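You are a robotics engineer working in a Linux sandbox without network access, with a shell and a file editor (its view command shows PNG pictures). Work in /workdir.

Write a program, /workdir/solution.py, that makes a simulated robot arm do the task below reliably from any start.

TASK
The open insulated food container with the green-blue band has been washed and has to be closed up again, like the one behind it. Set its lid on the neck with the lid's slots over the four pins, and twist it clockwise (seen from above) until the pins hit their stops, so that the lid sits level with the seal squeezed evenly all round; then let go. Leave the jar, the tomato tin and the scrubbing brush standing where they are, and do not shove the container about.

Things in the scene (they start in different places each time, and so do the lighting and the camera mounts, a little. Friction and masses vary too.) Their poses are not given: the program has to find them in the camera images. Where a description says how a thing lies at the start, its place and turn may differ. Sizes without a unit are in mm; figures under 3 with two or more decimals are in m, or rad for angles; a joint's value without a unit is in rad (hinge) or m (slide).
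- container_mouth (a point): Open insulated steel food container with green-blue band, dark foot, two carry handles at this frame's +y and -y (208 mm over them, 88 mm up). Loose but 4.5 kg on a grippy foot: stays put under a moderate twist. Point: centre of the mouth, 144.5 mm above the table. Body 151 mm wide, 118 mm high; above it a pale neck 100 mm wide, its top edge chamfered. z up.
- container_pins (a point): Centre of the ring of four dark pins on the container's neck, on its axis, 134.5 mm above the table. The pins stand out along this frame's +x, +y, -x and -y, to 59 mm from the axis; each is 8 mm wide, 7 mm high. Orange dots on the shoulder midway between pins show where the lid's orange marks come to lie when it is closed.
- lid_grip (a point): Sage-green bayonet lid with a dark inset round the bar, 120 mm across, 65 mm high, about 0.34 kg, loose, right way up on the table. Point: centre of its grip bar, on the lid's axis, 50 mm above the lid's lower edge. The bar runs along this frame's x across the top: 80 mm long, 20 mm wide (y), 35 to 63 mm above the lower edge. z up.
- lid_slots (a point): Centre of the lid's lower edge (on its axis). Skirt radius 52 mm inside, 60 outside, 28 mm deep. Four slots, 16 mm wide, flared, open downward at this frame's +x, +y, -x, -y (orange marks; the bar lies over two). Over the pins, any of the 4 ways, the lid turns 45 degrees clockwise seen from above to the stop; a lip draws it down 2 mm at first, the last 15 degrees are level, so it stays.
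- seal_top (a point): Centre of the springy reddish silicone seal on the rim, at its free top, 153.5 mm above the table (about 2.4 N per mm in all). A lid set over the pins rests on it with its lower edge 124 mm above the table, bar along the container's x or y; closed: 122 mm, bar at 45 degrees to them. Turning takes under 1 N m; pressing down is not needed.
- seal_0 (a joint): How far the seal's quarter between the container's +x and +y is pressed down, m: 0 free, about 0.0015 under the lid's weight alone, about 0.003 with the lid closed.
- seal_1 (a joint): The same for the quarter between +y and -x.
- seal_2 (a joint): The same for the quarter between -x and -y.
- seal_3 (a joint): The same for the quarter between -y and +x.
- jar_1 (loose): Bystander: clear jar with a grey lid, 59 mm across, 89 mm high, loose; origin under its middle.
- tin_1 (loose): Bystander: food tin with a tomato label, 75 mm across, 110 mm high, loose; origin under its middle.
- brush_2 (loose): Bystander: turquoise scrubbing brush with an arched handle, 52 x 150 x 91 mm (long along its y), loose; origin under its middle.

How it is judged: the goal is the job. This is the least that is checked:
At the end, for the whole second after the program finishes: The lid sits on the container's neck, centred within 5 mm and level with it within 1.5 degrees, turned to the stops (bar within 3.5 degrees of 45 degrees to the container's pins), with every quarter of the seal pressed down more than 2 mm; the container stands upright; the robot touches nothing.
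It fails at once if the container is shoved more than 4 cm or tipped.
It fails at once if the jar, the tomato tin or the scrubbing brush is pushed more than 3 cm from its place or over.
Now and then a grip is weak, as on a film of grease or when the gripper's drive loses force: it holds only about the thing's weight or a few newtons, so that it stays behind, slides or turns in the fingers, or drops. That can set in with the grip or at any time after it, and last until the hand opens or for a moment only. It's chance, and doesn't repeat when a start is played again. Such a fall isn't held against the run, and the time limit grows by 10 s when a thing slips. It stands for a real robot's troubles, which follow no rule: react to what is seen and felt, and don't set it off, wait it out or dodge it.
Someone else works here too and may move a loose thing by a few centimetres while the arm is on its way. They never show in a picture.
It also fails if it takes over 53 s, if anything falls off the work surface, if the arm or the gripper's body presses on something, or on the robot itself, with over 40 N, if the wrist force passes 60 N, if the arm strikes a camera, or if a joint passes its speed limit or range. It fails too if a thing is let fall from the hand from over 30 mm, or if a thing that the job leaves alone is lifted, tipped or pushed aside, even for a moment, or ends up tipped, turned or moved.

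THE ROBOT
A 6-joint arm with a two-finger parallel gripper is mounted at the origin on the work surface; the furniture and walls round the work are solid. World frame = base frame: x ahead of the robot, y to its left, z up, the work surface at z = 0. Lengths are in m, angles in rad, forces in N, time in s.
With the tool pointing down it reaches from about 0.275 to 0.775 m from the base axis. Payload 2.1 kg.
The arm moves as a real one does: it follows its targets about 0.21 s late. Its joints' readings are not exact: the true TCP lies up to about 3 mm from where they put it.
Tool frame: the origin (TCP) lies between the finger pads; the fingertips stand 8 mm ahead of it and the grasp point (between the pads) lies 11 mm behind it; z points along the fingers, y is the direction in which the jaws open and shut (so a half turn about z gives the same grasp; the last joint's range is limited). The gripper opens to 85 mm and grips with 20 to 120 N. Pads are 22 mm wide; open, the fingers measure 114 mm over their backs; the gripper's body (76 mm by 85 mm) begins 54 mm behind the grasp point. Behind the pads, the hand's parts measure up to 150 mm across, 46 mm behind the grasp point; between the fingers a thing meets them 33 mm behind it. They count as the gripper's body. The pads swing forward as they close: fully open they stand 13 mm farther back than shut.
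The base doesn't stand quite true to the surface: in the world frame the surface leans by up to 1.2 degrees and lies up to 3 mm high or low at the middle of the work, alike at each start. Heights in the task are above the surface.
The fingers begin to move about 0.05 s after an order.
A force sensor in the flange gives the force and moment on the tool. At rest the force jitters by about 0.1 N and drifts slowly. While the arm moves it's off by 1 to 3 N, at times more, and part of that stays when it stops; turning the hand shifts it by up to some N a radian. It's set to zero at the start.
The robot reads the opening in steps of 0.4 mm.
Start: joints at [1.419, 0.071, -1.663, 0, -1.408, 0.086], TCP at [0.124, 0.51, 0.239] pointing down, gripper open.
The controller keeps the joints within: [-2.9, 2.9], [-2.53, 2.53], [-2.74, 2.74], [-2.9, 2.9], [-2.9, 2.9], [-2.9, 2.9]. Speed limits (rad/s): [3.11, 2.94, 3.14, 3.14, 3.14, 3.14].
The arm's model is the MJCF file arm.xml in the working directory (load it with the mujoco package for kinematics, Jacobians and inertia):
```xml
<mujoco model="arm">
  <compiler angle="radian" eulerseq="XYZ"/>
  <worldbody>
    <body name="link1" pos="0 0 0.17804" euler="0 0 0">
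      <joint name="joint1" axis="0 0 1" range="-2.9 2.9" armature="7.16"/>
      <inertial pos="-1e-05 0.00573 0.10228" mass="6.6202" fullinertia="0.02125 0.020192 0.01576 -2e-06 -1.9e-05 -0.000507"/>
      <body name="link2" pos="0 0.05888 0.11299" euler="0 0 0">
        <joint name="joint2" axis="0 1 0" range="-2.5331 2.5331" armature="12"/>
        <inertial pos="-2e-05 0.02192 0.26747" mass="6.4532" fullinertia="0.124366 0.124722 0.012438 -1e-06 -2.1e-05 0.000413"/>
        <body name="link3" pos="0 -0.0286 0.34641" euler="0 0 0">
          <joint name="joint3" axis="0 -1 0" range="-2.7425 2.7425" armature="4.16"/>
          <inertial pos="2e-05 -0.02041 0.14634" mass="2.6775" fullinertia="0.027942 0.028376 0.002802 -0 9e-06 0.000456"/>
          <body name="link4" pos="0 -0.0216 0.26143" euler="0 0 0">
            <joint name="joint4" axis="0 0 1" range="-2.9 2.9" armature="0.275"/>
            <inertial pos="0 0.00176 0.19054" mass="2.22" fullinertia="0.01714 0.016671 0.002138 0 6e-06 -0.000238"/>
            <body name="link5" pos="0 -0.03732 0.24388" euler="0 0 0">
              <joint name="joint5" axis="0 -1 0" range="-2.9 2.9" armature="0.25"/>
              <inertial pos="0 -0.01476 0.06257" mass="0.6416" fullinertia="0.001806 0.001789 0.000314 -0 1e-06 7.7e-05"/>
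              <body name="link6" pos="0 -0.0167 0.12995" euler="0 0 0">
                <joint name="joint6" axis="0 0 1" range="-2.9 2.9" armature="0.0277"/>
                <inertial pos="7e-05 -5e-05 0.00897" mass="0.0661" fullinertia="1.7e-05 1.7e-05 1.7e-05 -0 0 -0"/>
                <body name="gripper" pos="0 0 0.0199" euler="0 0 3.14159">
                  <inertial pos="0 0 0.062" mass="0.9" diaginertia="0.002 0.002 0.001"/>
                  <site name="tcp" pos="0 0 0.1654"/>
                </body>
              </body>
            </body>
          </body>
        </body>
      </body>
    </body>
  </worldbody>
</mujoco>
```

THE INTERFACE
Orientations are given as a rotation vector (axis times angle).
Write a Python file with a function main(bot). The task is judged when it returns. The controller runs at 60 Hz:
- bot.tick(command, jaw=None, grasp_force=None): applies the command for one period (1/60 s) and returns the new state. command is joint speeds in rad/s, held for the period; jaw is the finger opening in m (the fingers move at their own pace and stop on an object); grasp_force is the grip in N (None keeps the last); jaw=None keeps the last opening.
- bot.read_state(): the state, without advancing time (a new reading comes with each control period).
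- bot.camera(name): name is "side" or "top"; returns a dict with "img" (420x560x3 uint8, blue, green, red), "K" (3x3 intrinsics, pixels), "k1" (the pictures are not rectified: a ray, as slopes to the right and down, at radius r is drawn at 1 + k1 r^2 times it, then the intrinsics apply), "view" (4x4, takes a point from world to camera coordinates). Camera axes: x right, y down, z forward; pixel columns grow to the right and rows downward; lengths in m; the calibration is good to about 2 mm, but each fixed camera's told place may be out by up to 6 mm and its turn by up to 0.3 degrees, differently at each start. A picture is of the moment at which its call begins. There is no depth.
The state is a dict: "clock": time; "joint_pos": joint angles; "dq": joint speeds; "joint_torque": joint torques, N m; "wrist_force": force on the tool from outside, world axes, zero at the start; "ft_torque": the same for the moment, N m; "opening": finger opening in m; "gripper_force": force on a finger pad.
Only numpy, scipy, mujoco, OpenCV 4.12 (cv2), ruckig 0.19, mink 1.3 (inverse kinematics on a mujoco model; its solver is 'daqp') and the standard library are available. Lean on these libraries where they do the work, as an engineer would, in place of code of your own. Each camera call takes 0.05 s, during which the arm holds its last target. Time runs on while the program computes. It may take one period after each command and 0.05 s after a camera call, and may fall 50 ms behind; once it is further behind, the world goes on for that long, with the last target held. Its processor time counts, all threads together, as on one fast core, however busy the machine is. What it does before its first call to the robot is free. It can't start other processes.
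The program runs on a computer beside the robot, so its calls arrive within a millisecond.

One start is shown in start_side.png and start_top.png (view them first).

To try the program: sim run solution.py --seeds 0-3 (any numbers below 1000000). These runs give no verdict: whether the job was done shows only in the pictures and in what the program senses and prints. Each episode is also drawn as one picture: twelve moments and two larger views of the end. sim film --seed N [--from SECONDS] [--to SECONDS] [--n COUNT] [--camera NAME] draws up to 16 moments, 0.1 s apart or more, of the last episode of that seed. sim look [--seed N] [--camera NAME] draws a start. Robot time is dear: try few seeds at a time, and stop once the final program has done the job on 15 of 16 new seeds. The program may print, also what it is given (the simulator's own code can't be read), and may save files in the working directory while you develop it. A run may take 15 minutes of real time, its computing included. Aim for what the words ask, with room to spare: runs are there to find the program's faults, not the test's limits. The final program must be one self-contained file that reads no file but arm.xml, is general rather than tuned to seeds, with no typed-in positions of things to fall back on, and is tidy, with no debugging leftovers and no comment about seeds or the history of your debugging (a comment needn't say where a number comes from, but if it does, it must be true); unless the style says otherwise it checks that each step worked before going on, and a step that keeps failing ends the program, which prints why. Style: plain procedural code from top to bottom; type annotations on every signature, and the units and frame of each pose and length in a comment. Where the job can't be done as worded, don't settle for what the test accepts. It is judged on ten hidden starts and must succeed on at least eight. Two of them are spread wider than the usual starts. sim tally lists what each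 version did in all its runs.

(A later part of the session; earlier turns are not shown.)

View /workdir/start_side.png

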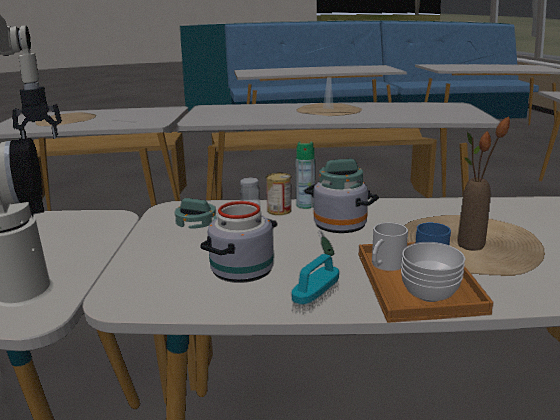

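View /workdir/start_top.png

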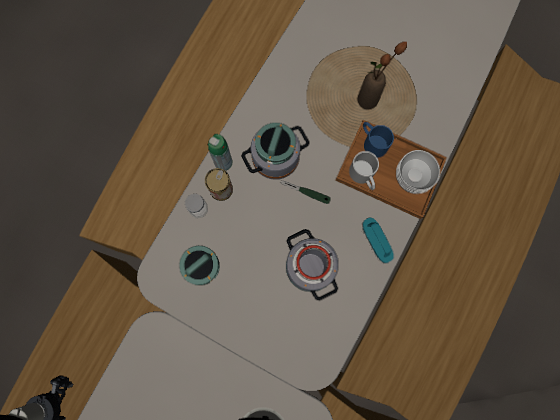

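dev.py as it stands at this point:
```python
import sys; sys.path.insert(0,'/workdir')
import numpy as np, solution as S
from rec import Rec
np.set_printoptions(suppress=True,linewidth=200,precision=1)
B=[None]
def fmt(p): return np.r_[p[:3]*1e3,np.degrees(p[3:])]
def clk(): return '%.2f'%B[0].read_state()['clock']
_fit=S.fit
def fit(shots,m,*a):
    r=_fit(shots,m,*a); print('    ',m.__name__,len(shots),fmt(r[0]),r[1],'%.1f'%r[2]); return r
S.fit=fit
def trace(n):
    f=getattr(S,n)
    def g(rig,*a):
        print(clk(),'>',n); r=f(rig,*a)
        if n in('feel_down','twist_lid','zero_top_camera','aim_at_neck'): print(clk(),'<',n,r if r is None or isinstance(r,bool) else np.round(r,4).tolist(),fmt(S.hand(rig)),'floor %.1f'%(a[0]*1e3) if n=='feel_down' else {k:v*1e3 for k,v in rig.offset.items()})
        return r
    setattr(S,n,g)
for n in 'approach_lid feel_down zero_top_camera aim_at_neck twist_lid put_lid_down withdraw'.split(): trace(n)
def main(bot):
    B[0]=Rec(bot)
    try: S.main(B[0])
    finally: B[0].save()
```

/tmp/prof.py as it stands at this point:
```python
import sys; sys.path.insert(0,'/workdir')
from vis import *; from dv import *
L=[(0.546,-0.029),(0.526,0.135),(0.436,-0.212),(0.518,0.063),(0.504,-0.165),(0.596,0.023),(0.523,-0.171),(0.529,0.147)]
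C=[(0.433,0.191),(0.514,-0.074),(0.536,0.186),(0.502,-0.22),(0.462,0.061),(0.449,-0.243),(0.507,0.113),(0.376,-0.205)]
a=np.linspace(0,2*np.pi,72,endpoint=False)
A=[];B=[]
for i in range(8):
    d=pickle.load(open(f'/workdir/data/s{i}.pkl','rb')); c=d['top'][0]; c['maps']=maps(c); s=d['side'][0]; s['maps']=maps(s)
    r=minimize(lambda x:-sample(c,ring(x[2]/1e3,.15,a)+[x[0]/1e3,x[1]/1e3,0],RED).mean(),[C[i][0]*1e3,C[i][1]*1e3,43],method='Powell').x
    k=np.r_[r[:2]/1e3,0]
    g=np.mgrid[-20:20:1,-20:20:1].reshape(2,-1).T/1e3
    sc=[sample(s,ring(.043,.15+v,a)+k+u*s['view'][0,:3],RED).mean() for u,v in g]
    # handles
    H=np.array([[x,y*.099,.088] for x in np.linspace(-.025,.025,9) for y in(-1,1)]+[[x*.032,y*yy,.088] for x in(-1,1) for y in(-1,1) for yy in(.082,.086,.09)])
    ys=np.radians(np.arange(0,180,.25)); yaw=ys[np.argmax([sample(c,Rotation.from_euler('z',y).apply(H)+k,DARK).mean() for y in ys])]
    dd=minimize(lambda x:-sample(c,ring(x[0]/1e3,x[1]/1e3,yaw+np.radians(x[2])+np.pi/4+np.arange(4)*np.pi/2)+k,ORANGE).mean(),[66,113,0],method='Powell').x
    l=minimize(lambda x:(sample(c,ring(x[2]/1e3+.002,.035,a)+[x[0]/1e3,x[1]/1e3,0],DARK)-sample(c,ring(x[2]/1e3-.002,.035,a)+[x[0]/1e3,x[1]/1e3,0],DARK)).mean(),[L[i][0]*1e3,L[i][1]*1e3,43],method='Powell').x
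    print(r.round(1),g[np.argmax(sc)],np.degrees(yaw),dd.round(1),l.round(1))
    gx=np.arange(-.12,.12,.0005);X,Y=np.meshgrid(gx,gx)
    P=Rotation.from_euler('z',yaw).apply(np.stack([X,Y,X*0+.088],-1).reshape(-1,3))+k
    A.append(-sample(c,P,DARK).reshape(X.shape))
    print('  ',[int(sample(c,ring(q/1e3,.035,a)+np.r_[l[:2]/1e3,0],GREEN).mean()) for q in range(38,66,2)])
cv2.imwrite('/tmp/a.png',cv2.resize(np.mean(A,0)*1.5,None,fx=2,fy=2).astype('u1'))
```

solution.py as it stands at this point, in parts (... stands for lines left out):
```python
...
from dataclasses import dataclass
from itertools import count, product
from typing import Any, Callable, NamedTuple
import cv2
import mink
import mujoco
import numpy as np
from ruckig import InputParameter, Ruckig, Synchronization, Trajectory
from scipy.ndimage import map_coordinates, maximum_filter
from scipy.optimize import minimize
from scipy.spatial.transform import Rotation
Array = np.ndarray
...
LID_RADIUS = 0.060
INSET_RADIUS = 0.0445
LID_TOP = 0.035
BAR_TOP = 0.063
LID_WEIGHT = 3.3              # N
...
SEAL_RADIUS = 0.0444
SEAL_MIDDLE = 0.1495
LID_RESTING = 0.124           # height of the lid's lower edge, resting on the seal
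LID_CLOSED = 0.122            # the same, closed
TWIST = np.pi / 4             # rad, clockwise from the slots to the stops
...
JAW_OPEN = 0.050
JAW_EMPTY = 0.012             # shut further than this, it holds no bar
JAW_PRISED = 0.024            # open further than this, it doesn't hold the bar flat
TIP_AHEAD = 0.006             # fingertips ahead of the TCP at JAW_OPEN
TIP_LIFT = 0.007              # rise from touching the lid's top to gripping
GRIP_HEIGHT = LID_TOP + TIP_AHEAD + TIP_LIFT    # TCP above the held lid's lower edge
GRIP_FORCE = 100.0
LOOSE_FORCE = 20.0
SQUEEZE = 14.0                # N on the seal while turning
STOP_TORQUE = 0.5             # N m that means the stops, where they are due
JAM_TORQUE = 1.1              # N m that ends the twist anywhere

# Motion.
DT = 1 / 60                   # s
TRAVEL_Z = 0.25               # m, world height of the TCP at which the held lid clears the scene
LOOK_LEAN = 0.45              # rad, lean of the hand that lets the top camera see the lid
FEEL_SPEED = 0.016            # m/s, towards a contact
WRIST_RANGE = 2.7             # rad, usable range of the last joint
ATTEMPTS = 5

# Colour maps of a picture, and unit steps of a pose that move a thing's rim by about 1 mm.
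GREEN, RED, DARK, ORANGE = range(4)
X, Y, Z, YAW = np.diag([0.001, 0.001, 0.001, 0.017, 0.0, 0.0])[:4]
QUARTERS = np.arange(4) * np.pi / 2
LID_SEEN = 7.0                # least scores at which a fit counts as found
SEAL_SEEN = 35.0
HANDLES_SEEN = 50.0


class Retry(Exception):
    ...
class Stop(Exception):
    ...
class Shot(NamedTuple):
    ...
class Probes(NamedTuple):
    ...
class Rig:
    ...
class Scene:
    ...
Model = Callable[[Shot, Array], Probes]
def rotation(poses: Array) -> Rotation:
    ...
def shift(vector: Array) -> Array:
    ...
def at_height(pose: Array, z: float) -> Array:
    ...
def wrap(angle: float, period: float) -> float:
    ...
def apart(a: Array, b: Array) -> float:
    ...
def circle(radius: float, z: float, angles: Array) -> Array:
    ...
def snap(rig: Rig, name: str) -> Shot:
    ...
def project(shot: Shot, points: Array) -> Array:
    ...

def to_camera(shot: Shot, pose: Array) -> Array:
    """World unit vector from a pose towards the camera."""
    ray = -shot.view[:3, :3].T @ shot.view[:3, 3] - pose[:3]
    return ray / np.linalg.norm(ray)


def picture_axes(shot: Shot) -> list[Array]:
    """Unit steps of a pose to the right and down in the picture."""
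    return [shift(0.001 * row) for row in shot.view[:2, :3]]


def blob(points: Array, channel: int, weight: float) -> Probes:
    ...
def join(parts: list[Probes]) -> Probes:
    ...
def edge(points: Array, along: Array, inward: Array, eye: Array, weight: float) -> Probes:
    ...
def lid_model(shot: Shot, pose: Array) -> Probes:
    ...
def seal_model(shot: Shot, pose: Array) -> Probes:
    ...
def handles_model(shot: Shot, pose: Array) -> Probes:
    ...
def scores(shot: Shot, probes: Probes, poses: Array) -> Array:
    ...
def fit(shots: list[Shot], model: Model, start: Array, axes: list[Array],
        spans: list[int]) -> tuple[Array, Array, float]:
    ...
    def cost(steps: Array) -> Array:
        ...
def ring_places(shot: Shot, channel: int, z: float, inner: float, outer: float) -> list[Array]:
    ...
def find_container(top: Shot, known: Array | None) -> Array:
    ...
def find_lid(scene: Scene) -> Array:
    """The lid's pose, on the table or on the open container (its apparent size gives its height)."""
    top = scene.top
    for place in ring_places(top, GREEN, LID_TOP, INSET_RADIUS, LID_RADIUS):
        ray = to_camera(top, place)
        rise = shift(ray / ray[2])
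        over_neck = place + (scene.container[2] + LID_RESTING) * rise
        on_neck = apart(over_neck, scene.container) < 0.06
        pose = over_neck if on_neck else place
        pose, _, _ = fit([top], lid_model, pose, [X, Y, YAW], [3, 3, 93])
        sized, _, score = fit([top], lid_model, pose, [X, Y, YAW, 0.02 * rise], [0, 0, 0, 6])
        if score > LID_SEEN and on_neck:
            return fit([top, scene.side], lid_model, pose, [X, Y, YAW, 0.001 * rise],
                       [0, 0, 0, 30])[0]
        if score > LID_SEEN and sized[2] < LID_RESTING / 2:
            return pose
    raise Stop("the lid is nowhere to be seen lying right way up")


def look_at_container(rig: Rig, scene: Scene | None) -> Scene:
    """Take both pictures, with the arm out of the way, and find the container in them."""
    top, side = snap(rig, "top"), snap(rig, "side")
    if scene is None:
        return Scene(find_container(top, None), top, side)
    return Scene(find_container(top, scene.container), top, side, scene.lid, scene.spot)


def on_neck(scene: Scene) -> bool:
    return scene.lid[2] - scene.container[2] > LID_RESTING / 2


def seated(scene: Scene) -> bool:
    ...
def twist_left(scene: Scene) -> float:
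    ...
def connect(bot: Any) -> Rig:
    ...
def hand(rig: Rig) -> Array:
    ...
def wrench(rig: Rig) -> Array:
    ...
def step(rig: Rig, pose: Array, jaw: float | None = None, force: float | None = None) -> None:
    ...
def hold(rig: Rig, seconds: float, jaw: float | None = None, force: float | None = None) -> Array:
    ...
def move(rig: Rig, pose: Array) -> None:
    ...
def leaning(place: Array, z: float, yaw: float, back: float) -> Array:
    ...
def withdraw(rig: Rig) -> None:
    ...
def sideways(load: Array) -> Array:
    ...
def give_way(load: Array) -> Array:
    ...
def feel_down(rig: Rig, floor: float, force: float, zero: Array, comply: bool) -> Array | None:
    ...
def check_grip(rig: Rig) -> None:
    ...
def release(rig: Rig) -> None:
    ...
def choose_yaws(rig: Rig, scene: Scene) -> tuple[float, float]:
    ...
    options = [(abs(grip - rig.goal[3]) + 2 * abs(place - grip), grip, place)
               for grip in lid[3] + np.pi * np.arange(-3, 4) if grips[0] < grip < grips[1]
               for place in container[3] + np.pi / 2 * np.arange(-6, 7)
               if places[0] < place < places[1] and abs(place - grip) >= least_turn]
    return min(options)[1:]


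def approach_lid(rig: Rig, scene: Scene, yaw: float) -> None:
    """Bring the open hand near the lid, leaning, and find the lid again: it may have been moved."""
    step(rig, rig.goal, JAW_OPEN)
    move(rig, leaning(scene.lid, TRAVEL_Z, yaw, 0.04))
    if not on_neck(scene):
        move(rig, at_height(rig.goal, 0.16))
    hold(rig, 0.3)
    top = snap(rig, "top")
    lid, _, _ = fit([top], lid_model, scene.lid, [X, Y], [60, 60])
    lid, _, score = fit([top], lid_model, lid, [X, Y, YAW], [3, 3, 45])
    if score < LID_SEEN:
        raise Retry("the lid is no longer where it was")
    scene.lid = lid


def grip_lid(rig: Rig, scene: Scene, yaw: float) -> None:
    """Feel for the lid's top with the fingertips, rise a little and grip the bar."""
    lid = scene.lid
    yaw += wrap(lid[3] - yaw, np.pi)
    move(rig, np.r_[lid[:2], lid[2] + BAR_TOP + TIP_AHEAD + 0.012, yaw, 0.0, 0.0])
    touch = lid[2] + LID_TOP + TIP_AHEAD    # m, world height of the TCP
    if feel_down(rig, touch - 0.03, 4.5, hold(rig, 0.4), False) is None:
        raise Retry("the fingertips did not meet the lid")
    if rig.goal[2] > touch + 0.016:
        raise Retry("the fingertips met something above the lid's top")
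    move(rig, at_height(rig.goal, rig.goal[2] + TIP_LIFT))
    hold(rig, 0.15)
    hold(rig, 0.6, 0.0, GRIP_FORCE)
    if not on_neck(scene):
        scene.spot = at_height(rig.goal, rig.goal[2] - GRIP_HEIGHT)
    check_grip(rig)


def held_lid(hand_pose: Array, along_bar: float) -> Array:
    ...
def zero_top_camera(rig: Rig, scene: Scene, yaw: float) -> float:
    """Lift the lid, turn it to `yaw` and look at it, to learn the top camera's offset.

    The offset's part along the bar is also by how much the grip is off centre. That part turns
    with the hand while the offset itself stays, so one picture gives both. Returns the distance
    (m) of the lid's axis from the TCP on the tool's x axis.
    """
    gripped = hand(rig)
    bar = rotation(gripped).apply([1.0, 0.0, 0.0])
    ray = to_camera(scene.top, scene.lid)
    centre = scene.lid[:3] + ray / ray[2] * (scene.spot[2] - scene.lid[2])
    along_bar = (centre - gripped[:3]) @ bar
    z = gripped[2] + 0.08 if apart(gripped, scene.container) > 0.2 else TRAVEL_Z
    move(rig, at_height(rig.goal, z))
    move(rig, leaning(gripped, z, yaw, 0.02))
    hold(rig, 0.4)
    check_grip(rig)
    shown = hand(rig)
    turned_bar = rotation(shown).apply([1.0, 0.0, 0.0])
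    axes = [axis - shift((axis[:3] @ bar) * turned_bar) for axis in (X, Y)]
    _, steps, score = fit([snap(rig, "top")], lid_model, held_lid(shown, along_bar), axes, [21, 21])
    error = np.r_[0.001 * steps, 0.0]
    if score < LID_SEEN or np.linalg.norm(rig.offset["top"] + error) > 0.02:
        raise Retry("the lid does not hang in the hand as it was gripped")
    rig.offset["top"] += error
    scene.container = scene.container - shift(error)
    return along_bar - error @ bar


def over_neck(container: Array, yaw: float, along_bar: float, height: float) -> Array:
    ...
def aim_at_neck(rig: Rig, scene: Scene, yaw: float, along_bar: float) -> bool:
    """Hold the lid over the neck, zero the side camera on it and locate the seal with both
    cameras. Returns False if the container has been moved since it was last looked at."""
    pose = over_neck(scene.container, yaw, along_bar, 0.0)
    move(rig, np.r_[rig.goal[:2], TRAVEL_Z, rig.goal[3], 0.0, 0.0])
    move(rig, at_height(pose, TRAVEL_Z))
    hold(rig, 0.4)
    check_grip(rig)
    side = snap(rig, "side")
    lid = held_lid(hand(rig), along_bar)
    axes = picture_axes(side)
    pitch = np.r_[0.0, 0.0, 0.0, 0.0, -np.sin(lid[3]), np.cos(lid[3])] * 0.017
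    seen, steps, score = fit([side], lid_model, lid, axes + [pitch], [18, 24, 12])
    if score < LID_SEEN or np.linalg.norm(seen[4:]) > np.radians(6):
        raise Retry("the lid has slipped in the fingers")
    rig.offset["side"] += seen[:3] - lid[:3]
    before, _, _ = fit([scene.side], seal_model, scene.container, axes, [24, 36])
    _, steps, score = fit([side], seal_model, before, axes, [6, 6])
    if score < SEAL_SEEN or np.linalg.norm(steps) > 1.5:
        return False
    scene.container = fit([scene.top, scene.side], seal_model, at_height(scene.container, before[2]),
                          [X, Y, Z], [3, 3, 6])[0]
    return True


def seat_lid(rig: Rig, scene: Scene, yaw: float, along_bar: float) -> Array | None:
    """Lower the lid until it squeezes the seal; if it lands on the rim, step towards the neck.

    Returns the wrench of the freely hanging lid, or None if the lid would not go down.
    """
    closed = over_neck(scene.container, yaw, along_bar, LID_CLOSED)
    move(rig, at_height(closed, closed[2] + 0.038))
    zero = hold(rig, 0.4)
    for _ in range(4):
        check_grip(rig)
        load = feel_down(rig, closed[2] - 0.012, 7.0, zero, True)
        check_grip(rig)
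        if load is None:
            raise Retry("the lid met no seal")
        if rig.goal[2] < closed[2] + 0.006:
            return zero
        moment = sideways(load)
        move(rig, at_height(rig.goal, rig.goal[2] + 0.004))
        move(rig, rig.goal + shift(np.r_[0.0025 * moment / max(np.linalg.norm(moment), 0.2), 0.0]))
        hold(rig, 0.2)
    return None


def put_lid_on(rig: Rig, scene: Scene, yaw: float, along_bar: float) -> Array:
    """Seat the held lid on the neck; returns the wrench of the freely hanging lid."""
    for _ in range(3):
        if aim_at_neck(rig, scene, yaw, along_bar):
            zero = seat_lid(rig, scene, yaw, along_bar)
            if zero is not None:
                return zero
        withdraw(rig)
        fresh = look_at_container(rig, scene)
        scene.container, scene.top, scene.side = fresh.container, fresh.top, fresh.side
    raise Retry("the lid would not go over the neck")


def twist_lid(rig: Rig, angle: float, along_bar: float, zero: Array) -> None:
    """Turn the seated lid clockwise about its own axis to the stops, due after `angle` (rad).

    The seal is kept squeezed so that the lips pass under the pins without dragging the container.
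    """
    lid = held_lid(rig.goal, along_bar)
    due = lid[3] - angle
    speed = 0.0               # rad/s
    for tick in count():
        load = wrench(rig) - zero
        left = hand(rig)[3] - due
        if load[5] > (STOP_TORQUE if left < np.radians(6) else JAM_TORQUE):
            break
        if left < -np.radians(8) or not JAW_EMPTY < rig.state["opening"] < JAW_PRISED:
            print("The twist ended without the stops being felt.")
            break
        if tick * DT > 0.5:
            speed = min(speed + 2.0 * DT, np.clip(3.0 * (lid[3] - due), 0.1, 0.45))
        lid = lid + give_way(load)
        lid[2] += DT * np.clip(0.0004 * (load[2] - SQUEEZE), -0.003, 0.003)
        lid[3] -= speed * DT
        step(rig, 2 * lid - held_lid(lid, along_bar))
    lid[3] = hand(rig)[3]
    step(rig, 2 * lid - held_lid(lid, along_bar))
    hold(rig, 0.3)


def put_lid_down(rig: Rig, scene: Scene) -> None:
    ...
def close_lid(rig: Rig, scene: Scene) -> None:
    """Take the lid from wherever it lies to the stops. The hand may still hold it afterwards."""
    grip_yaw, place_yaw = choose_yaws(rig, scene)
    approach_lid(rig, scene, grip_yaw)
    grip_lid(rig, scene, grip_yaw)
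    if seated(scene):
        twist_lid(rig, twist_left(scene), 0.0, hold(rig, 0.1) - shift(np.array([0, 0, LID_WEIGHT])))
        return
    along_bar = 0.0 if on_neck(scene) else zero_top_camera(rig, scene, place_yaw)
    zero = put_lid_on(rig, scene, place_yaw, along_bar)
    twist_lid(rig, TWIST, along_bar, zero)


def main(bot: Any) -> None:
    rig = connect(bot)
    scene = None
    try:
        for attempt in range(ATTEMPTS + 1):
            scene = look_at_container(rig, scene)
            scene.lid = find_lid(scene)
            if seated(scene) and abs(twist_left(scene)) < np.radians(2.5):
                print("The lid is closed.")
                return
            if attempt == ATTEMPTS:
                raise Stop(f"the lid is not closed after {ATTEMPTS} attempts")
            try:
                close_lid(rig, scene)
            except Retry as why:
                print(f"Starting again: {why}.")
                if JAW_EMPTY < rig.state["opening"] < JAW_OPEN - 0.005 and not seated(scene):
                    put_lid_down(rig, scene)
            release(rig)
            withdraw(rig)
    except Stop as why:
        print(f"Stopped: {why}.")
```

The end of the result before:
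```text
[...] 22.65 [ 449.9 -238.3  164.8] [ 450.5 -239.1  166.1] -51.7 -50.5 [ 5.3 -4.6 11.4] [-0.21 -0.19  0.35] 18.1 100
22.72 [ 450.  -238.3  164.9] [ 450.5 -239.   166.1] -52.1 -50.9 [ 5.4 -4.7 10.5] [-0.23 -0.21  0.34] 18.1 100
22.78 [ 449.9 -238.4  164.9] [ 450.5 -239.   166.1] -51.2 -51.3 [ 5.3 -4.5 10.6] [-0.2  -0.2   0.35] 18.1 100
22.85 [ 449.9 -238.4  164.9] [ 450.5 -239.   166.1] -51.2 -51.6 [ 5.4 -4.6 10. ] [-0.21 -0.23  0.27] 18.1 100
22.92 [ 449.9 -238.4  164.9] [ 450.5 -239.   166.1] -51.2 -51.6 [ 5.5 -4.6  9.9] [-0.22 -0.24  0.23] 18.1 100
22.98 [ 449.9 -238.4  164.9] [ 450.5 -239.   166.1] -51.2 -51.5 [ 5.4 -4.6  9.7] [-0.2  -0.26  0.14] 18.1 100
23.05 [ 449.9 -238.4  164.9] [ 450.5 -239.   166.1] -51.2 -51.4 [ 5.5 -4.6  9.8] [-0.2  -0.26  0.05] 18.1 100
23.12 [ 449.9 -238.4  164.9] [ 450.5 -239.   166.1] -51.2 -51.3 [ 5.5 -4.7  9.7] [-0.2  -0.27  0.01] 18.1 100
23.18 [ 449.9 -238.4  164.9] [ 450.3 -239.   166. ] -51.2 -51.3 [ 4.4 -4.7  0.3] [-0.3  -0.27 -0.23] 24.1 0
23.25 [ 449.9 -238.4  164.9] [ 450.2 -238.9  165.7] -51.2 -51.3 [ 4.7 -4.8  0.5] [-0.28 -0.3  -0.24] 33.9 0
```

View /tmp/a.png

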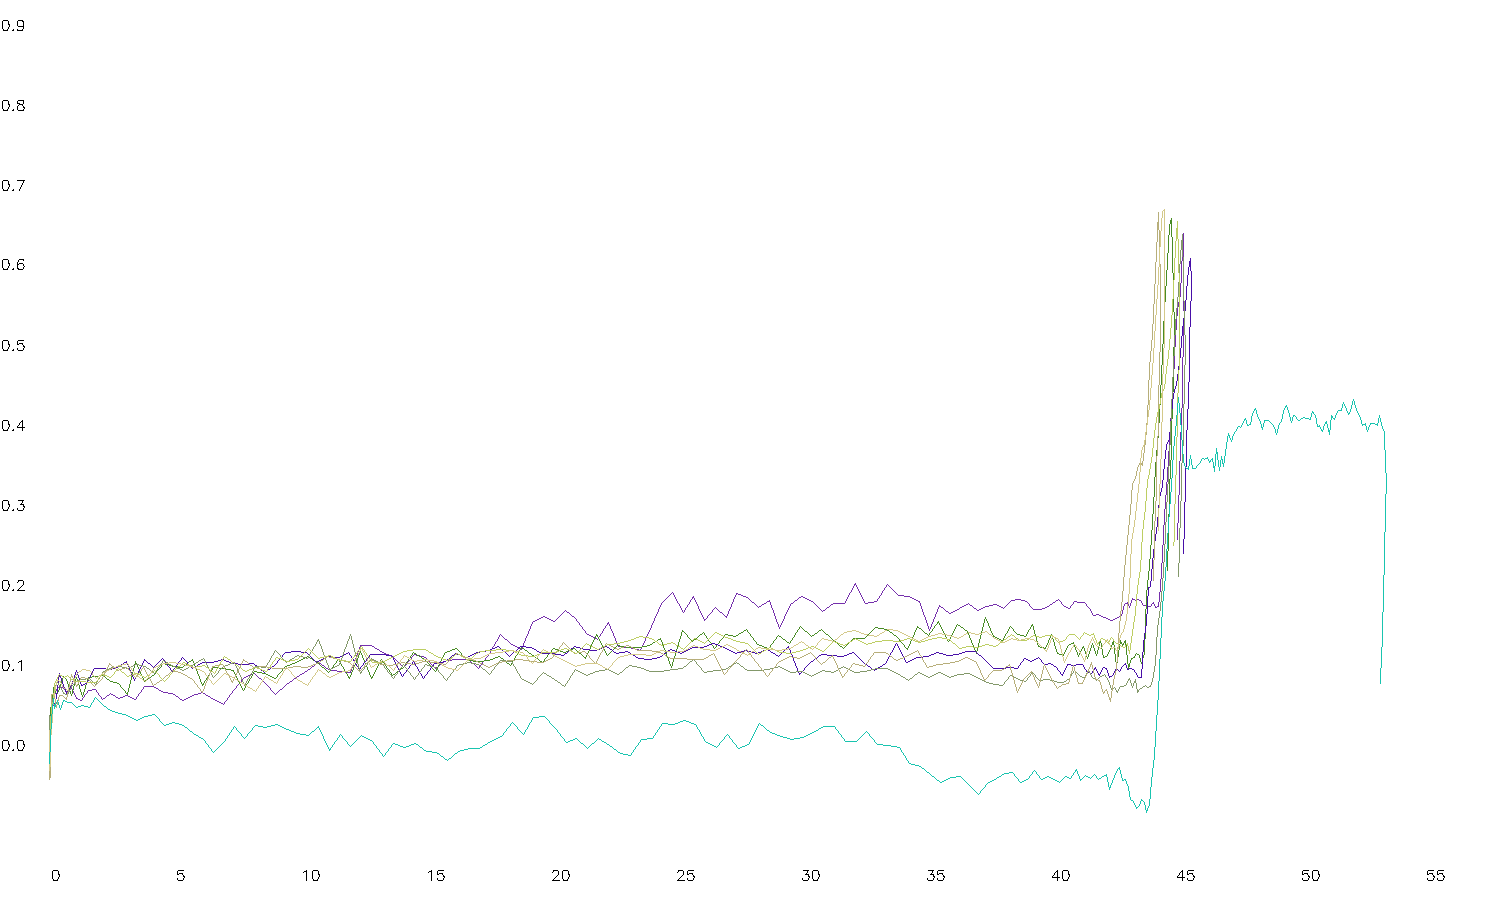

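```bash
cd /workdir; python - <<'E'
s=open('solution.py').read()
def R(a,b):
    global s
    assert s.count(a)==1,a
    s=s.replace(a,b)
R("STOP_TORQUE = 0.5             # N m that means the stops, where they are due","STOP_TORQUE = 0.3             # N m over the running torque that means the stops, where they are due")
R("""    speed = 0.0               # rad/s
""","""    speed = 0.0               # rad/s
    running = 0.1             # N m, follows the friction and the sensor's drift until near the stops
""")
R("""        if load[5] > (STOP_TORQUE if left < np.radians(6) else JAM_TORQUE):
            break
""","""        if left > np.radians(6):
            running += 0.1 * (load[5] - running)
        elif load[5] > running + STOP_TORQUE:
            break
        if load[5] > JAM_TORQUE:
            print("The lid jammed.")
            break
""")
R("""            return fit([top, scene.side], lid_model, pose, [X, Y, YAW, 0.001 * rise],
                       [0, 0, 0, 30])[0]
""","""            axes = [picture_axes(scene.side)[0], 0.001 * rise]
            return pose + fit([scene.side], lid_model, pose, axes, [9, 30])[1][1] * axes[1]
""")
R("""        ray = to_camera(top, place)
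        rise = shift(ray / ray[2])
""","""        rise = sight_line(top, place)
""")
R("""    ray = to_camera(scene.top, scene.lid)
    centre = scene.lid[:3] + ray / ray[2] * (scene.spot[2] - scene.lid[2])
    along_bar = (centre - gripped[:3]) @ bar
    z = gripped[2] + 0.08 if apart(gripped, scene.container) > 0.2 else TRAVEL_Z
""","""    centre = scene.lid + sight_line(scene.top, scene.lid) * (scene.spot[2] - scene.lid[2])
    along_bar = (centre - gripped)[:3] @ bar
    z = gripped[2] + 0.08 if room_to_lean(scene) else TRAVEL_Z
""")
R("""    if not on_neck(scene):
        move(rig, at_height(rig.goal, 0.16))""","""    if room_to_lean(scene):
        move(rig, at_height(rig.goal, 0.16))""")
R("""def picture_axes(""",'''def sight_line(shot: Shot, pose: Array) -> Array:
    """The change of pose that rises 1 m along the line to the camera."""
    ray = to_camera(shot, pose)
    return shift(ray / ray[2])


def picture_axes(''')
R('''def approach_lid(''','''def room_to_lean(scene: Scene) -> bool:
    """Whether the hand can lean low over the lid, clear of the container and of the arm's base."""
    return apart(scene.lid, scene.container) > 0.2 and np.linalg.norm(scene.lid[:2]) > 0.43


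def approach_lid(''')
R("""    scene.container = fit([scene.top, scene.side], seal_model, at_height(scene.container, before[2]),
                          [X, Y, Z], [3, 3, 6])[0]
""","""    axes[1] = 0.001 * sight_line(scene.top, scene.container)
    scene.container = fit([scene.side], seal_model, scene.container, axes, [24, 36])[0]
""")
R("X, Y, Z, YAW = np.diag([0.001, 0.001, 0.001, 0.017, 0.0, 0.0])[:4]","X, Y, YAW = np.diag([0.001, 0.001, 0.0, 0.017, 0.0, 0.0])[[0, 1, 3]]")
R("""    rig.offset["top"] += error
""","""    rig.offset["top"] += error
    rig.offset["side"] += error
""")
R('''def look_at_container(rig: Rig, scene: Scene | None) -> Scene:
    """Take both pictures, with the arm out of the way, and find the container in them."""
    top, side = snap(rig, "top"), snap(rig, "side")
    if scene is None:
        return Scene(find_container(top, None), top, side)
    return Scene(find_container(top, scene.container), top, side, scene.lid, scene.spot)
''','''def first_look(rig: Rig) -> Scene:
    """Find the container and the lid, and make the side camera agree with the top one."""
    top, side = snap(rig, "top"), snap(rig, "side")
    scene = Scene(find_container(top, None), top, side)
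    seen, _, score = fit([side], seal_model, scene.container, picture_axes(side), [24, 24])
    if score < SEAL_SEEN:
        raise Stop("the side camera does not see the seal")
    rig.offset["side"] += seen[:3] - scene.container[:3]
    scene.lid = find_lid(scene)
    return scene


def look_again(rig: Rig, scene: Scene) -> None:
    """Take new pictures, with the arm out of the way, and find the container in them."""
    scene.top, scene.side = snap(rig, "top"), snap(rig, "side")
    scene.container = find_container(scene.top, scene.container)
''')
R("""        fresh = look_at_container(rig, scene)
        scene.container, scene.top, scene.side = fresh.container, fresh.top, fresh.side
""","""        look_again(rig, scene)
""")
R("""        if rig.goal[2] < closed[2] + 0.006:
            return zero
""","""        # A springy stop a little too high is the seal too: the lid has sunk in the fingers.
        if rig.goal[2] - closed[2] < (0.018 if load[2] < 14.0 else 0.006):
            return zero
""")
R("""    grip_yaw, place_yaw = choose_yaws(rig, scene)
""","""    if not 0.29 < np.linalg.norm(scene.lid[:2]) < 0.76:
        raise Stop("the lid is out of reach")
    grip_yaw, place_yaw = choose_yaws(rig, scene)
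""")
a=s.index("def main(")
s=s[:a]+'''def main(bot: Any) -> None:
    rig = connect(bot)
    try:
        scene = first_look(rig)
        for _ in range(ATTEMPTS):
            try:
                close_lid(rig, scene)
            except Retry as why:
                print(f"Starting again: {why}.")
                if JAW_EMPTY < rig.state["opening"] < JAW_OPEN - 0.005 and not seated(scene):
                    put_lid_down(rig, scene)
            release(rig)
            withdraw(rig)
            look_again(rig, scene)
            scene.lid = find_lid(scene)
            if seated(scene) and abs(twist_left(scene)) < np.radians(2.5):
                height = scene.lid[2] - scene.container[2]
                print(f"The lid is closed: turned {np.degrees(TWIST - twist_left(scene)):.1f} degrees, "
                      f"{1000 * apart(scene.lid, scene.container):.1f} mm off centre, "
                      f"lower edge {1000 * height:.1f} mm up.")
                return
        raise Stop(f"the lid is not closed after {ATTEMPTS} attempts")
    except Stop as why:
        print(f"Stopped: {why}.")
'''
open('solution.py','w').write(s)
E
cat > inj.py <<'E'
import sys; sys.path.insert(0,'/workdir')
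import numpy as np, dev, solution as S
def once(name,wrap):
    f=getattr(S,name); n=[0]
    def g(*a):
        n[0]+=1
        return wrap(f,*a) if n[0]==1 else f(*a)
    setattr(S,name,g)
def off_aim(f,rig,scene,*a):
    scene.container=scene.container+S.shift(np.array([.004,.007,0])); return f(rig,scene,*a)
def short_twist(f,rig,ang,s,z): return f(rig,np.radians(10),s,z)
def fake_slip(f,*a): f(*a); raise S.Retry('injected')
def left_behind(f,rig,*a):
    S.hold(rig,.4,.05); S.move(rig,S.at_height(rig.goal,rig.goal[2]+.04)); S.hold(rig,.5,0.); return f(rig,*a)
def on_pins(f,rig,scene,yaw,s):
    p=S.over_neck(scene.container,yaw,s,.16); p[3]+=.4; S.move(rig,p); S.feel_down(rig,.1,5.,S.hold(rig,.4),False); S.release(rig); S.move(rig,S.at_height(rig.goal,.25)); S.hold(rig,.5,0.); raise S.Retry('injected')
E
for t in "a:inj.once('seat_lid',inj.off_aim);inj.once('twist_lid',inj.short_twist)" "b:inj.once('aim_at_neck',inj.fake_slip)" "c:inj.once('zero_top_camera',inj.left_behind);inj.once('seat_lid',inj.on_pins)"; do printf "import sys; sys.path.insert(0,'/workdir')\nimport inj\nfrom dev import main\n${t#*:}\n" > t_${t%%:*}.py; done
sim run t_a.py --seeds 5;sim run t_b.py --seeds 9; sim run t_c.py --seeds 10
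```

```text
seed 5: ran (44.52 s, 0.23 s of it while the program computed)
  peaks (forces smoothed over 0.04 s; joint_speed as a share of its limit): {'wrist_N': 20.24, 'joint_speed': 0.55}
  printed:
         seal_model 1 [ 451.9 -241.4    0.     0.     0.     0. ] [-1.1 -0.4] 84.2
         handles_model 1 [ 451.9 -241.4    0.   -88.1    0.     0. ] [-90.5] 131.9
         seal_model 1 [ 451.5 -240.2    2.5  -88.1    0.     0. ] [-0.9 -2.6] 86.0
         lid_model 1 [599.1  24.1   0.  -53.    0.    0. ] [  2.1   1.1 -54.4] 22.0
         lid_model 1 [599.8  24.4  -4.8 -52.8   0.    0. ] [ 0.  -0.   0.2 -0.2] 22.1
    0.10 > approach_lid
         lid_model 1 [599.   24.2   0.  -53.    0.    0. ] [-0.1  0. ] 15.9
         lid_model 1 [599.1  24.2   0.  -53.3   0.    0. ] [ 0.1  0.  -0.3] 16.0
    4.70 > feel_down
    7.72 < feel_down [-3.4026, 1.4759, 21.4874, -0.0959, 1.092, -0.0916] [599.5  24.2  39.5 126.7   0.   -0. ] floor 11.0
    8.78 > zero_top_camera
         lid_model 1 [602.9  22.4  84.9   1.9   1.  -25.8] [ 0.7 -1.7] 12.7
    11.78 < zero_top_camera 0.0019 [579.6  23.3 127.3   1.9   1.  -25.8] {'top': array([ 0.7, -1.7,  0. ]), 'side': array([ 0.3, -0.6,  2.5])}
    11.78 > aim_at_neck
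         lid_model 1 [ 450.9 -237.8  203.7    2.     0.    -1. ] [-1.5 -1.5 -1. ] 19.5
         seal_model 1 [ 452.2 -240.7   -1.5  -88.1    0.     0. ] [1.4 1.6] 86.0
         seal_model 1 [ 452.  -240.7   -1.7  -88.1    0.     0. ] [-0.2  0.2] 85.8
         seal_model 1 [ 452.4 -240.4   -1.7  -88.1    0.     0. ] [ 1.2 -1.6] 86.0
    14.54 < aim_at_neck True [ 450.  -239.   250.2    2.     0.    -0. ] {'top': array([ 0.7, -1.7,  0. ]), 'side': array([-0.7,  0.5,  4. ])}
    15.51 > feel_down
    16.81 < feel_down [-0.786, -1.2355, 13.1087, -0.6976, 0.5849, -0.0958] [ 454.7 -234.2  192.     1.9    0.     0. ] floor 156.3
    17.52 > feel_down
    18.51 < feel_down [-4.9341, -5.2947, 9.3356, -1.6481, 1.3871, -0.0183] [ 451.7 -237.6  187.1    1.9    0.     0. ] floor 156.3
    19.23 > feel_down
    21.11 < feel_down [-0.7176, -0.0942, 9.4352, 0.1204, 0.2504, 0.0051] [ 450.6 -239.   168.     1.9    0.     0. ] floor 156.3
    21.11 > twist_lid
    The twist ended without the stops being felt.
    24.51 < twist_lid None [ 450.4 -239.   165.9  -16.3    0.     0. ] {'top': array([ 0.7, -1.7,  0. ]), 'side': array([-0.7,  0.5,  4. ])}
    25.01 > withdraw
         seal_model 1 [ 752.1 -295.6   -1.7    0.     0.     0. ] [-0.9 -0.6] 18.1
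         handles_model 1 [ 451.8 -238.9   -1.7  -88.5    0.     0. ] [-4.6 -5.6 -0.4] 129.4
         lid_model 1 [ 451.1 -237.8  122.3  -16.4    0.     0. ] [ -0.1   2.4 -16.8] 22.2
         lid_model 1 [ 451.4 -238.5  118.3  -16.4    0.     0. ] [ 0.  -0.1 -0.1 -0.2] 22.3
         lid_model 1 [ 452.1 -238.5  120.7  -16.4    0.     0. ] [ 1.  -1.6] 19.8
    28.36 > approach_lid
         lid_model 1 [ 451.3 -238.1  120.7  -16.4    0.     0. ] [ 0.1 -0. ] 18.0
         lid_model 1 [ 451.5 -238.3  120.7  -16.6    0.     0. ] [ 0.1 -0.2 -0.3] 18.0
    32.39 > feel_down
    35.44 < feel_down [-1.0227, 1.2133, 7.6497, 0.1977, 0.2291, 0.0023] [ 451.7 -238.4  158.9  -16.6   -0.    -0. ] floor 131.7
    36.61 > twist_lid
    39.29 < twist_lid None [ 452.1 -239.5  163.7  -43.6   -0.    -0. ] {'top': array([ 0.7, -1.7,  0. ]), 'side': array([-0.7,  0.5,  4. ])}
    39.79 > withdraw
         seal_model 1 [ 752.1 -295.4   -1.7    0.     0.     0. ] [-0.9 -0.4] 18.2
         handles_model 1 [ 451.2 -238.7   -1.7  -88.8    0.     0. ] [-0.6  0.2 -0.2] 130.2
         lid_model 1 [ 451.  -239.4  122.3  -42.9    0.     0. ] [ -0.2   0.7 -44. ] 22.3
         lid_model 1 [ 451.6 -240.5  112.9  -42.9    0.     0. ] [-0.   0.1 -0.  -0.5] 22.4
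         lid_model 1 [ 451.7 -240.1  119.2  -42.9    0.     0. ] [ 0.5 -3.1] 20.0
    The lid is closed: turned 44.1 degrees, 1.1 mm off centre, lower edge 120.9 mm up.
    /workdir/data/run_927892.pkl
seed 5 drawn, picture: /workdir/pics/film_20_5.png
1 run
seed 9: ran (48.96 s, 0.26 s of it while the program computed)
  peaks (forces smoothed over 0.04 s; joint_speed as a share of its limit): {'wrist_N': 26.82, 'joint_speed': 0.56}; upsets: ['lid was moved 22 mm at 2.7 s']
  printed:
         seal_model 1 [ 441.3 -216.5    0.     0.     0.     0. ] [0.3 0.5] 84.6
         handles_model 1 [ 441.3 -216.5    0.    -4.3    0.     0. ] [-4.4] 133.1
         seal_model 1 [ 431.7 -212.4   -1.8   -4.3    0.     0. ] [-10.3   1.9] 82.4
         lid_model 1 [464.3  73.5   0.   74.2   0.    0. ] [-0.7 -0.5 76.2] 22.0
         lid_model 1 [463.7  72.7   9.2  74.3   0.    0. ] [0.1 0.1 0.1 0.5] 22.2
    0.10 > approach_lid
         lid_model 1 [445.   62.8   0.   74.2   0.    0. ] [-19.3 -10.7] 16.1
         lid_model 1 [445.   62.7   0.   74.3   0.    0. ] [-0.  -0.1  0.1] 16.2
    4.62 > feel_down
    7.45 < feel_down [-3.42, 0.9336, 28.3855, 0.4167, 1.5009, 0.0147] [445.4  62.8  42.3  74.3   0.   -0. ] floor 11.0
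    8.52 > zero_top_camera
         lid_model 1 [450.   64.3  85.4  -4.2   3.6 -25.5] [6.6 1.2] 12.9
    11.03 < zero_top_camera -0.0032 [425.6  59.8 130.   -4.2   3.6 -25.5] {'top': array([6.6, 1.2, 0. ]), 'side': array([-3. ,  5.3, -1.8])}
    11.03 > aim_at_neck
         lid_model 1 [ 435.4 -217.1  202.2   -4.2   -0.    -0.2] [ 0.3  0.4 -0.2] 18.7
         seal_model 1 [ 434.5 -217.4    0.4   -4.3    0.     0. ] [-0.4 -0.4] 82.4
         seal_model 1 [ 434.5 -217.4    0.4   -4.3    0.     0. ] [ 0.1 -0. ] 83.1
         seal_model 1 [ 434.4 -217.5    0.4   -4.3    0.     0. ] [-0.3  0.4] 82.4
    13.88 < aim_at_neck True [ 438.3 -217.1  250.6   -4.2    0.     0. ] {'top': array([6.6, 1.2, 0. ]), 'side': array([-2.7,  5. , -2.1])}
    Starting again: injected.
    13.88 > put_lid_down
    16.60 > feel_down
    19.48 < feel_down [-4.1988, 0.3336, 31.0234, 0.1608, 1.6429, -0.0091] [445.7  62.7  49.8  74.3   0.   -0. ] floor 34.4
    19.58 > feel_down
    20.03 < feel_down [-5.061, -1.6207, 35.0333, -0.1324, 1.8487, 0.0002] [445.7  62.7  49.7  74.3   0.   -0. ] floor 34.4
    20.53 > withdraw
         seal_model 1 [ 434.7 -217.6    0.4    0.     0.     0. ] [-0.3 -0.6] 84.7
         handles_model 1 [ 434.7 -217.6    0.4   -4.3    0.     0. ] [-4.4] 133.5
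         lid_model 1 [445.1  59.2   0.   74.    0.    0. ] [ 1.1  0.2 76. ] 21.9
         lid_model 1 [444.7  58.6   8.2  74.2   0.    0. ] [0.  0.  0.2 0.4] 22.0
    23.50 > approach_lid
         lid_model 1 [445.   59.2   0.   74.    0.    0. ] [-0.1 -0. ] 18.0
         lid_model 1 [445.1  59.1   0.   74.4   0.    0. ] [ 0.1 -0.1  0.4] 18.1
    27.62 > feel_down
    30.45 < feel_down [-3.6426, 1.0565, 29.4865, 0.4128, 1.4544, -0.002] [445.5  59.1  42.3  74.4   0.    0. ] floor 11.0
    31.52 > zero_top_camera
         lid_model 1 [446.9  59.   86.6  -4.2   3.4 -25.6] [ 0.8 -0.2] 13.3
    34.03 < zero_top_camera -0.0003 [425.6  56.4 130.   -4.2   3.4 -25.6] {'top': array([7.4, 1. , 0. ]), 'side': array([-1.9,  4.8, -2.1])}
    34.03 > aim_at_neck
         lid_model 1 [ 434.2 -216.5  202.6   -4.2   -0.    -0.2] [-0.1 -0.1 -0.2] 18.6
         seal_model 1 [ 433.7 -217.3    0.3   -4.3    0.     0. ] [-0.2  0.1] 82.7
         seal_model 1 [ 433.7 -217.4    0.3   -4.3    0.     0. ] [0.1 0. ] 82.9
         seal_model 1 [ 433.7 -217.3    0.3   -4.3    0.     0. ] [-0.2 -0.1] 82.7
    36.85 < aim_at_neck True [ 434.6 -216.6  250.6   -4.2   -0.    -0. ] {'top': array([7.4, 1. , 0. ]), 'side': array([-2. ,  4.9, -2.1])}
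    37.82 > feel_down
    40.67 < feel_down [-0.3377, -0.3505, 9.3102, 0.0737, 0.1978, -0.0056] [ 434.3 -217.5  168.8   -4.3   -0.    -0. ] floor 158.3
    40.67 > twist_lid
    43.80 < twist_lid None [ 434.2 -217.5  166.5  -48.    -0.    -0. ] {'top': array([7.4, 1. , 0. ]), 'side': array([-2. ,  4.9, -2.1])}
    44.30 > withdraw
         seal_model 1 [ 752.7 -297.7    0.3    0.     0.     0. ] [-0.3  0.3] 19.1
         handles_model 1 [ 433.6 -217.     0.3   -4.1    0.     0. ] [-0.1  0.3  0.2] 128.8
         lid_model 1 [ 432.7 -218.1  124.3  -47.8    0.     0. ] [  1.1   0.2 -49. ] 21.2
         lid_model 1 [ 433.3 -219.3  115.2  -47.7    0.     0. ] [ 0.1 -0.2  0.  -0.5] 21.2
         lid_model 1 [ 432.4 -218.2  121.4  -47.8    0.     0. ] [-0.5 -2.9] 19.3
    The lid is closed: turned 43.7 degrees, 1.6 mm off centre, lower edge 121.1 mm up.
    /workdir/data/run_868898.pkl
seed 9 drawn, picture: /workdir/pics/film_21_9.png
1 run
seed 10: stopped at 73.00 s: out of time (73.0 s, 0.33 s of it while the program computed)
  peaks (forces smoothed over 0.04 s; joint_speed as a share of its limit): {'wrist_N': 26.17, 'joint_speed': 0.55}
  printed:
         seal_model 1 [507.4  69.9   0.    0.    0.    0. ] [0.4 1.9] 75.3
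         handles_model 1 [507.4  69.9   0.   23.4   0.    0. ] [24.] 142.6
         seal_model 1 [505.1  73.5   6.1  23.4   0.    0. ] [-3.6 -6.5] 64.2
         lid_model 1 [457.  -97.7   0.   75.8   0.    0. ] [ 1.  -0.7 77.8] 19.5
         lid_model 1 [457.2 -98.   -6.   75.9   0.    0. ] [-0.1 -0.1  0.1 -0.3] 19.5
    0.10 > approach_lid
         lid_model 1 [456.8 -97.7   0.   75.8   0.    0. ] [-0.2 -0. ] 15.6
         lid_model 1 [456.8 -97.8   0.   75.9   0.    0. ] [-0.  -0.   0.1] 15.6
    4.28 > feel_down
    7.23 < feel_down [-3.1198, 1.3092, 28.5456, 0.5953, 1.3838, -0.0288] [457.2 -97.9  40.5  75.9   0.   -0. ] floor 11.0
    9.75 > zero_top_camera
    Starting again: the lid is not in the fingers.
    13.63 > withdraw
         seal_model 1 [507.5  69.9   0.    0.    0.    0. ] [0.5 1.9] 75.2
         handles_model 1 [507.5  69.9   0.   23.5   0.    0. ] [24.1] 142.7
         lid_model 1 [457.  -97.8   0.   75.9   0.    0. ] [ 1.  -0.8 77.9] 19.6
         lid_model 1 [457.1 -98.   -5.3  76.    0.    0. ] [-0.1 -0.1  0.1 -0.3] 19.7
    16.93 > approach_lid
         lid_model 1 [456.9 -97.8   0.   75.9   0.    0. ] [-0.1  0. ] 15.7
         lid_model 1 [456.9 -97.8   0.   75.9   0.    0. ] [0. 0. 0.] 15.7
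    20.75 > feel_down
    23.70 < feel_down [-2.6107, 1.5166, 28.6763, 0.5802, 1.3853, -0.038] [ 457.3  -97.9   40.5 -104.1   -0.    -0. ] floor 11.0
    24.77 > zero_top_camera
    Starting again: the lid is not in the fingers.
    28.63 > withdraw
         seal_model 1 [507.4  69.9   0.    0.    0.    0. ] [0.4 1.9] 75.3
         handles_model 1 [507.4  69.9   0.   23.4   0.    0. ] [24.] 142.8
         lid_model 1 [455.7 -97.3   0.   75.3   0.    0. ] [-0.3 -0.3 77.4] 19.4
         lid_model 1 [455.8 -97.3  -2.3  75.3   0.    0. ] [ 0.  -0.  -0.  -0.1] 19.4
    31.93 > approach_lid
         lid_model 1 [455.7 -97.3   0.   75.3   0.    0. ] [0. 0.] 15.7
         lid_model 1 [455.7 -97.3   0.   75.3   0.    0. ] [0. 0. 0.] 15.7
    35.75 > feel_down
    38.70 < feel_down [-4.2286, 1.971, 28.7628, 0.5856, 1.392, -0.0535] [456.1 -97.4  40.5  75.3   0.   -0. ] floor 11.0
    39.77 > zero_top_camera
    Starting again: the lid is not in the fingers.
    43.77 > withdraw
         seal_model 1 [507.4  69.9   0.    0.    0.    0. ] [0.4 1.9] 75.3
         handles_model 1 [507.4  69.9   0.   23.4   0.    0. ] [24.] 142.9
         lid_model 1 [454.7 -96.8   0.   74.8   0.    0. ] [ 1.7  0.2 76.8] 19.6
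         lid_model 1 [454.9 -96.9  -5.6  74.7   0.    0. ] [-0.1  0.  -0.1 -0.3] 19.6
    47.07 > approach_lid
         lid_model 1 [454.7 -96.8   0.   74.8   0.    0. ] [0. 0.] 15.7
         lid_model 1 [454.7 -97.    0.   75.    0.    0. ] [ 0.  -0.2  0.2] 15.8
    50.83 > feel_down
    53.78 < feel_down [-3.9694, 3.372, 29.2104, 0.5921, 1.4285, -0.0361] [ 455.1  -97.    40.5 -105.     0.    -0. ] floor 11.0
    54.85 > zero_top_camera
         lid_model 1 [457.7 -95.9 207.4  23.3  -5.4 -25.2] [0.8 0.9] 12.4
    58.27 < zero_top_camera 0.0011 [435.6 -92.9 250.2  23.3  -5.4 -25.2] {'top': array([0.8, 0.9, 0. ]), 'side': array([-1.5,  4.5,  6.1])}
    58.27 > aim_at_neck
         lid_model 1 [506.8  67.3 200.7  23.3  -0.3   0.7] [0.5 2.2 0.8] 13.0
         seal_model 1 [506.5  69.9   1.9  23.4   0.    0. ] [-0.5 -2. ] 64.4
         seal_model 1 [506.4  70.    2.1  23.4   0.    0. ] [-0.1 -0.2] 64.6
         seal_model 1 [506.2  69.    2.2  23.4   0.    0. ] [-0.3  2.2] 64.4
    60.83 < aim_at_neck True [505.7  67.7 250.7  23.3   0.    0. ] {'top': array([0.8, 0.9, 0. ]), 'side': array([-1.4,  3.6,  4. ])}
    62.04 > feel_down
    63.84 < feel_down [-1.3656, -0.4931, 12.3336, 0.1671, 0.6384, 0.1288] [505.6  68.4 187.9  46.4   0.    0. ] floor 100.0
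    Starting again: injected.
    65.97 > withdraw
         seal_model 1 [ 858.  -262.     2.2    0.     0.     0. ] [3. 3.] 14.4
         handles_model 1 [505.5  68.8   2.2  23.7   0.    0. ] [-0.7 -0.1  0.3] 131.0
         lid_model 1 [508.3  71.3 126.2  46.2   0.    0. ] [-1.7 -2.4 47.4] 20.2
         lid_model 1 [506.7  70.  140.3  46.4   0.    0. ] [-0.2  0.1  0.2  0.7] 20.4
         lid_model 1 [506.8  70.2 139.1  46.2   0.    0. ] [-0.3 12.9] 14.9
    67.92 > approach_lid
         lid_model 1 [507.1  70.2 139.1  46.2   0.    0. ] [0.1 0.1] 16.5
         lid_model 1 [507.2  70.  139.1  46.6   0.    0. ] [ 0.1 -0.1  0.4] 16.5
    71.37 > feel_down
    /workdir/data/run_822742.pkl
seed 10 drawn, picture: /workdir/pics/film_22_10.png
1 run
```

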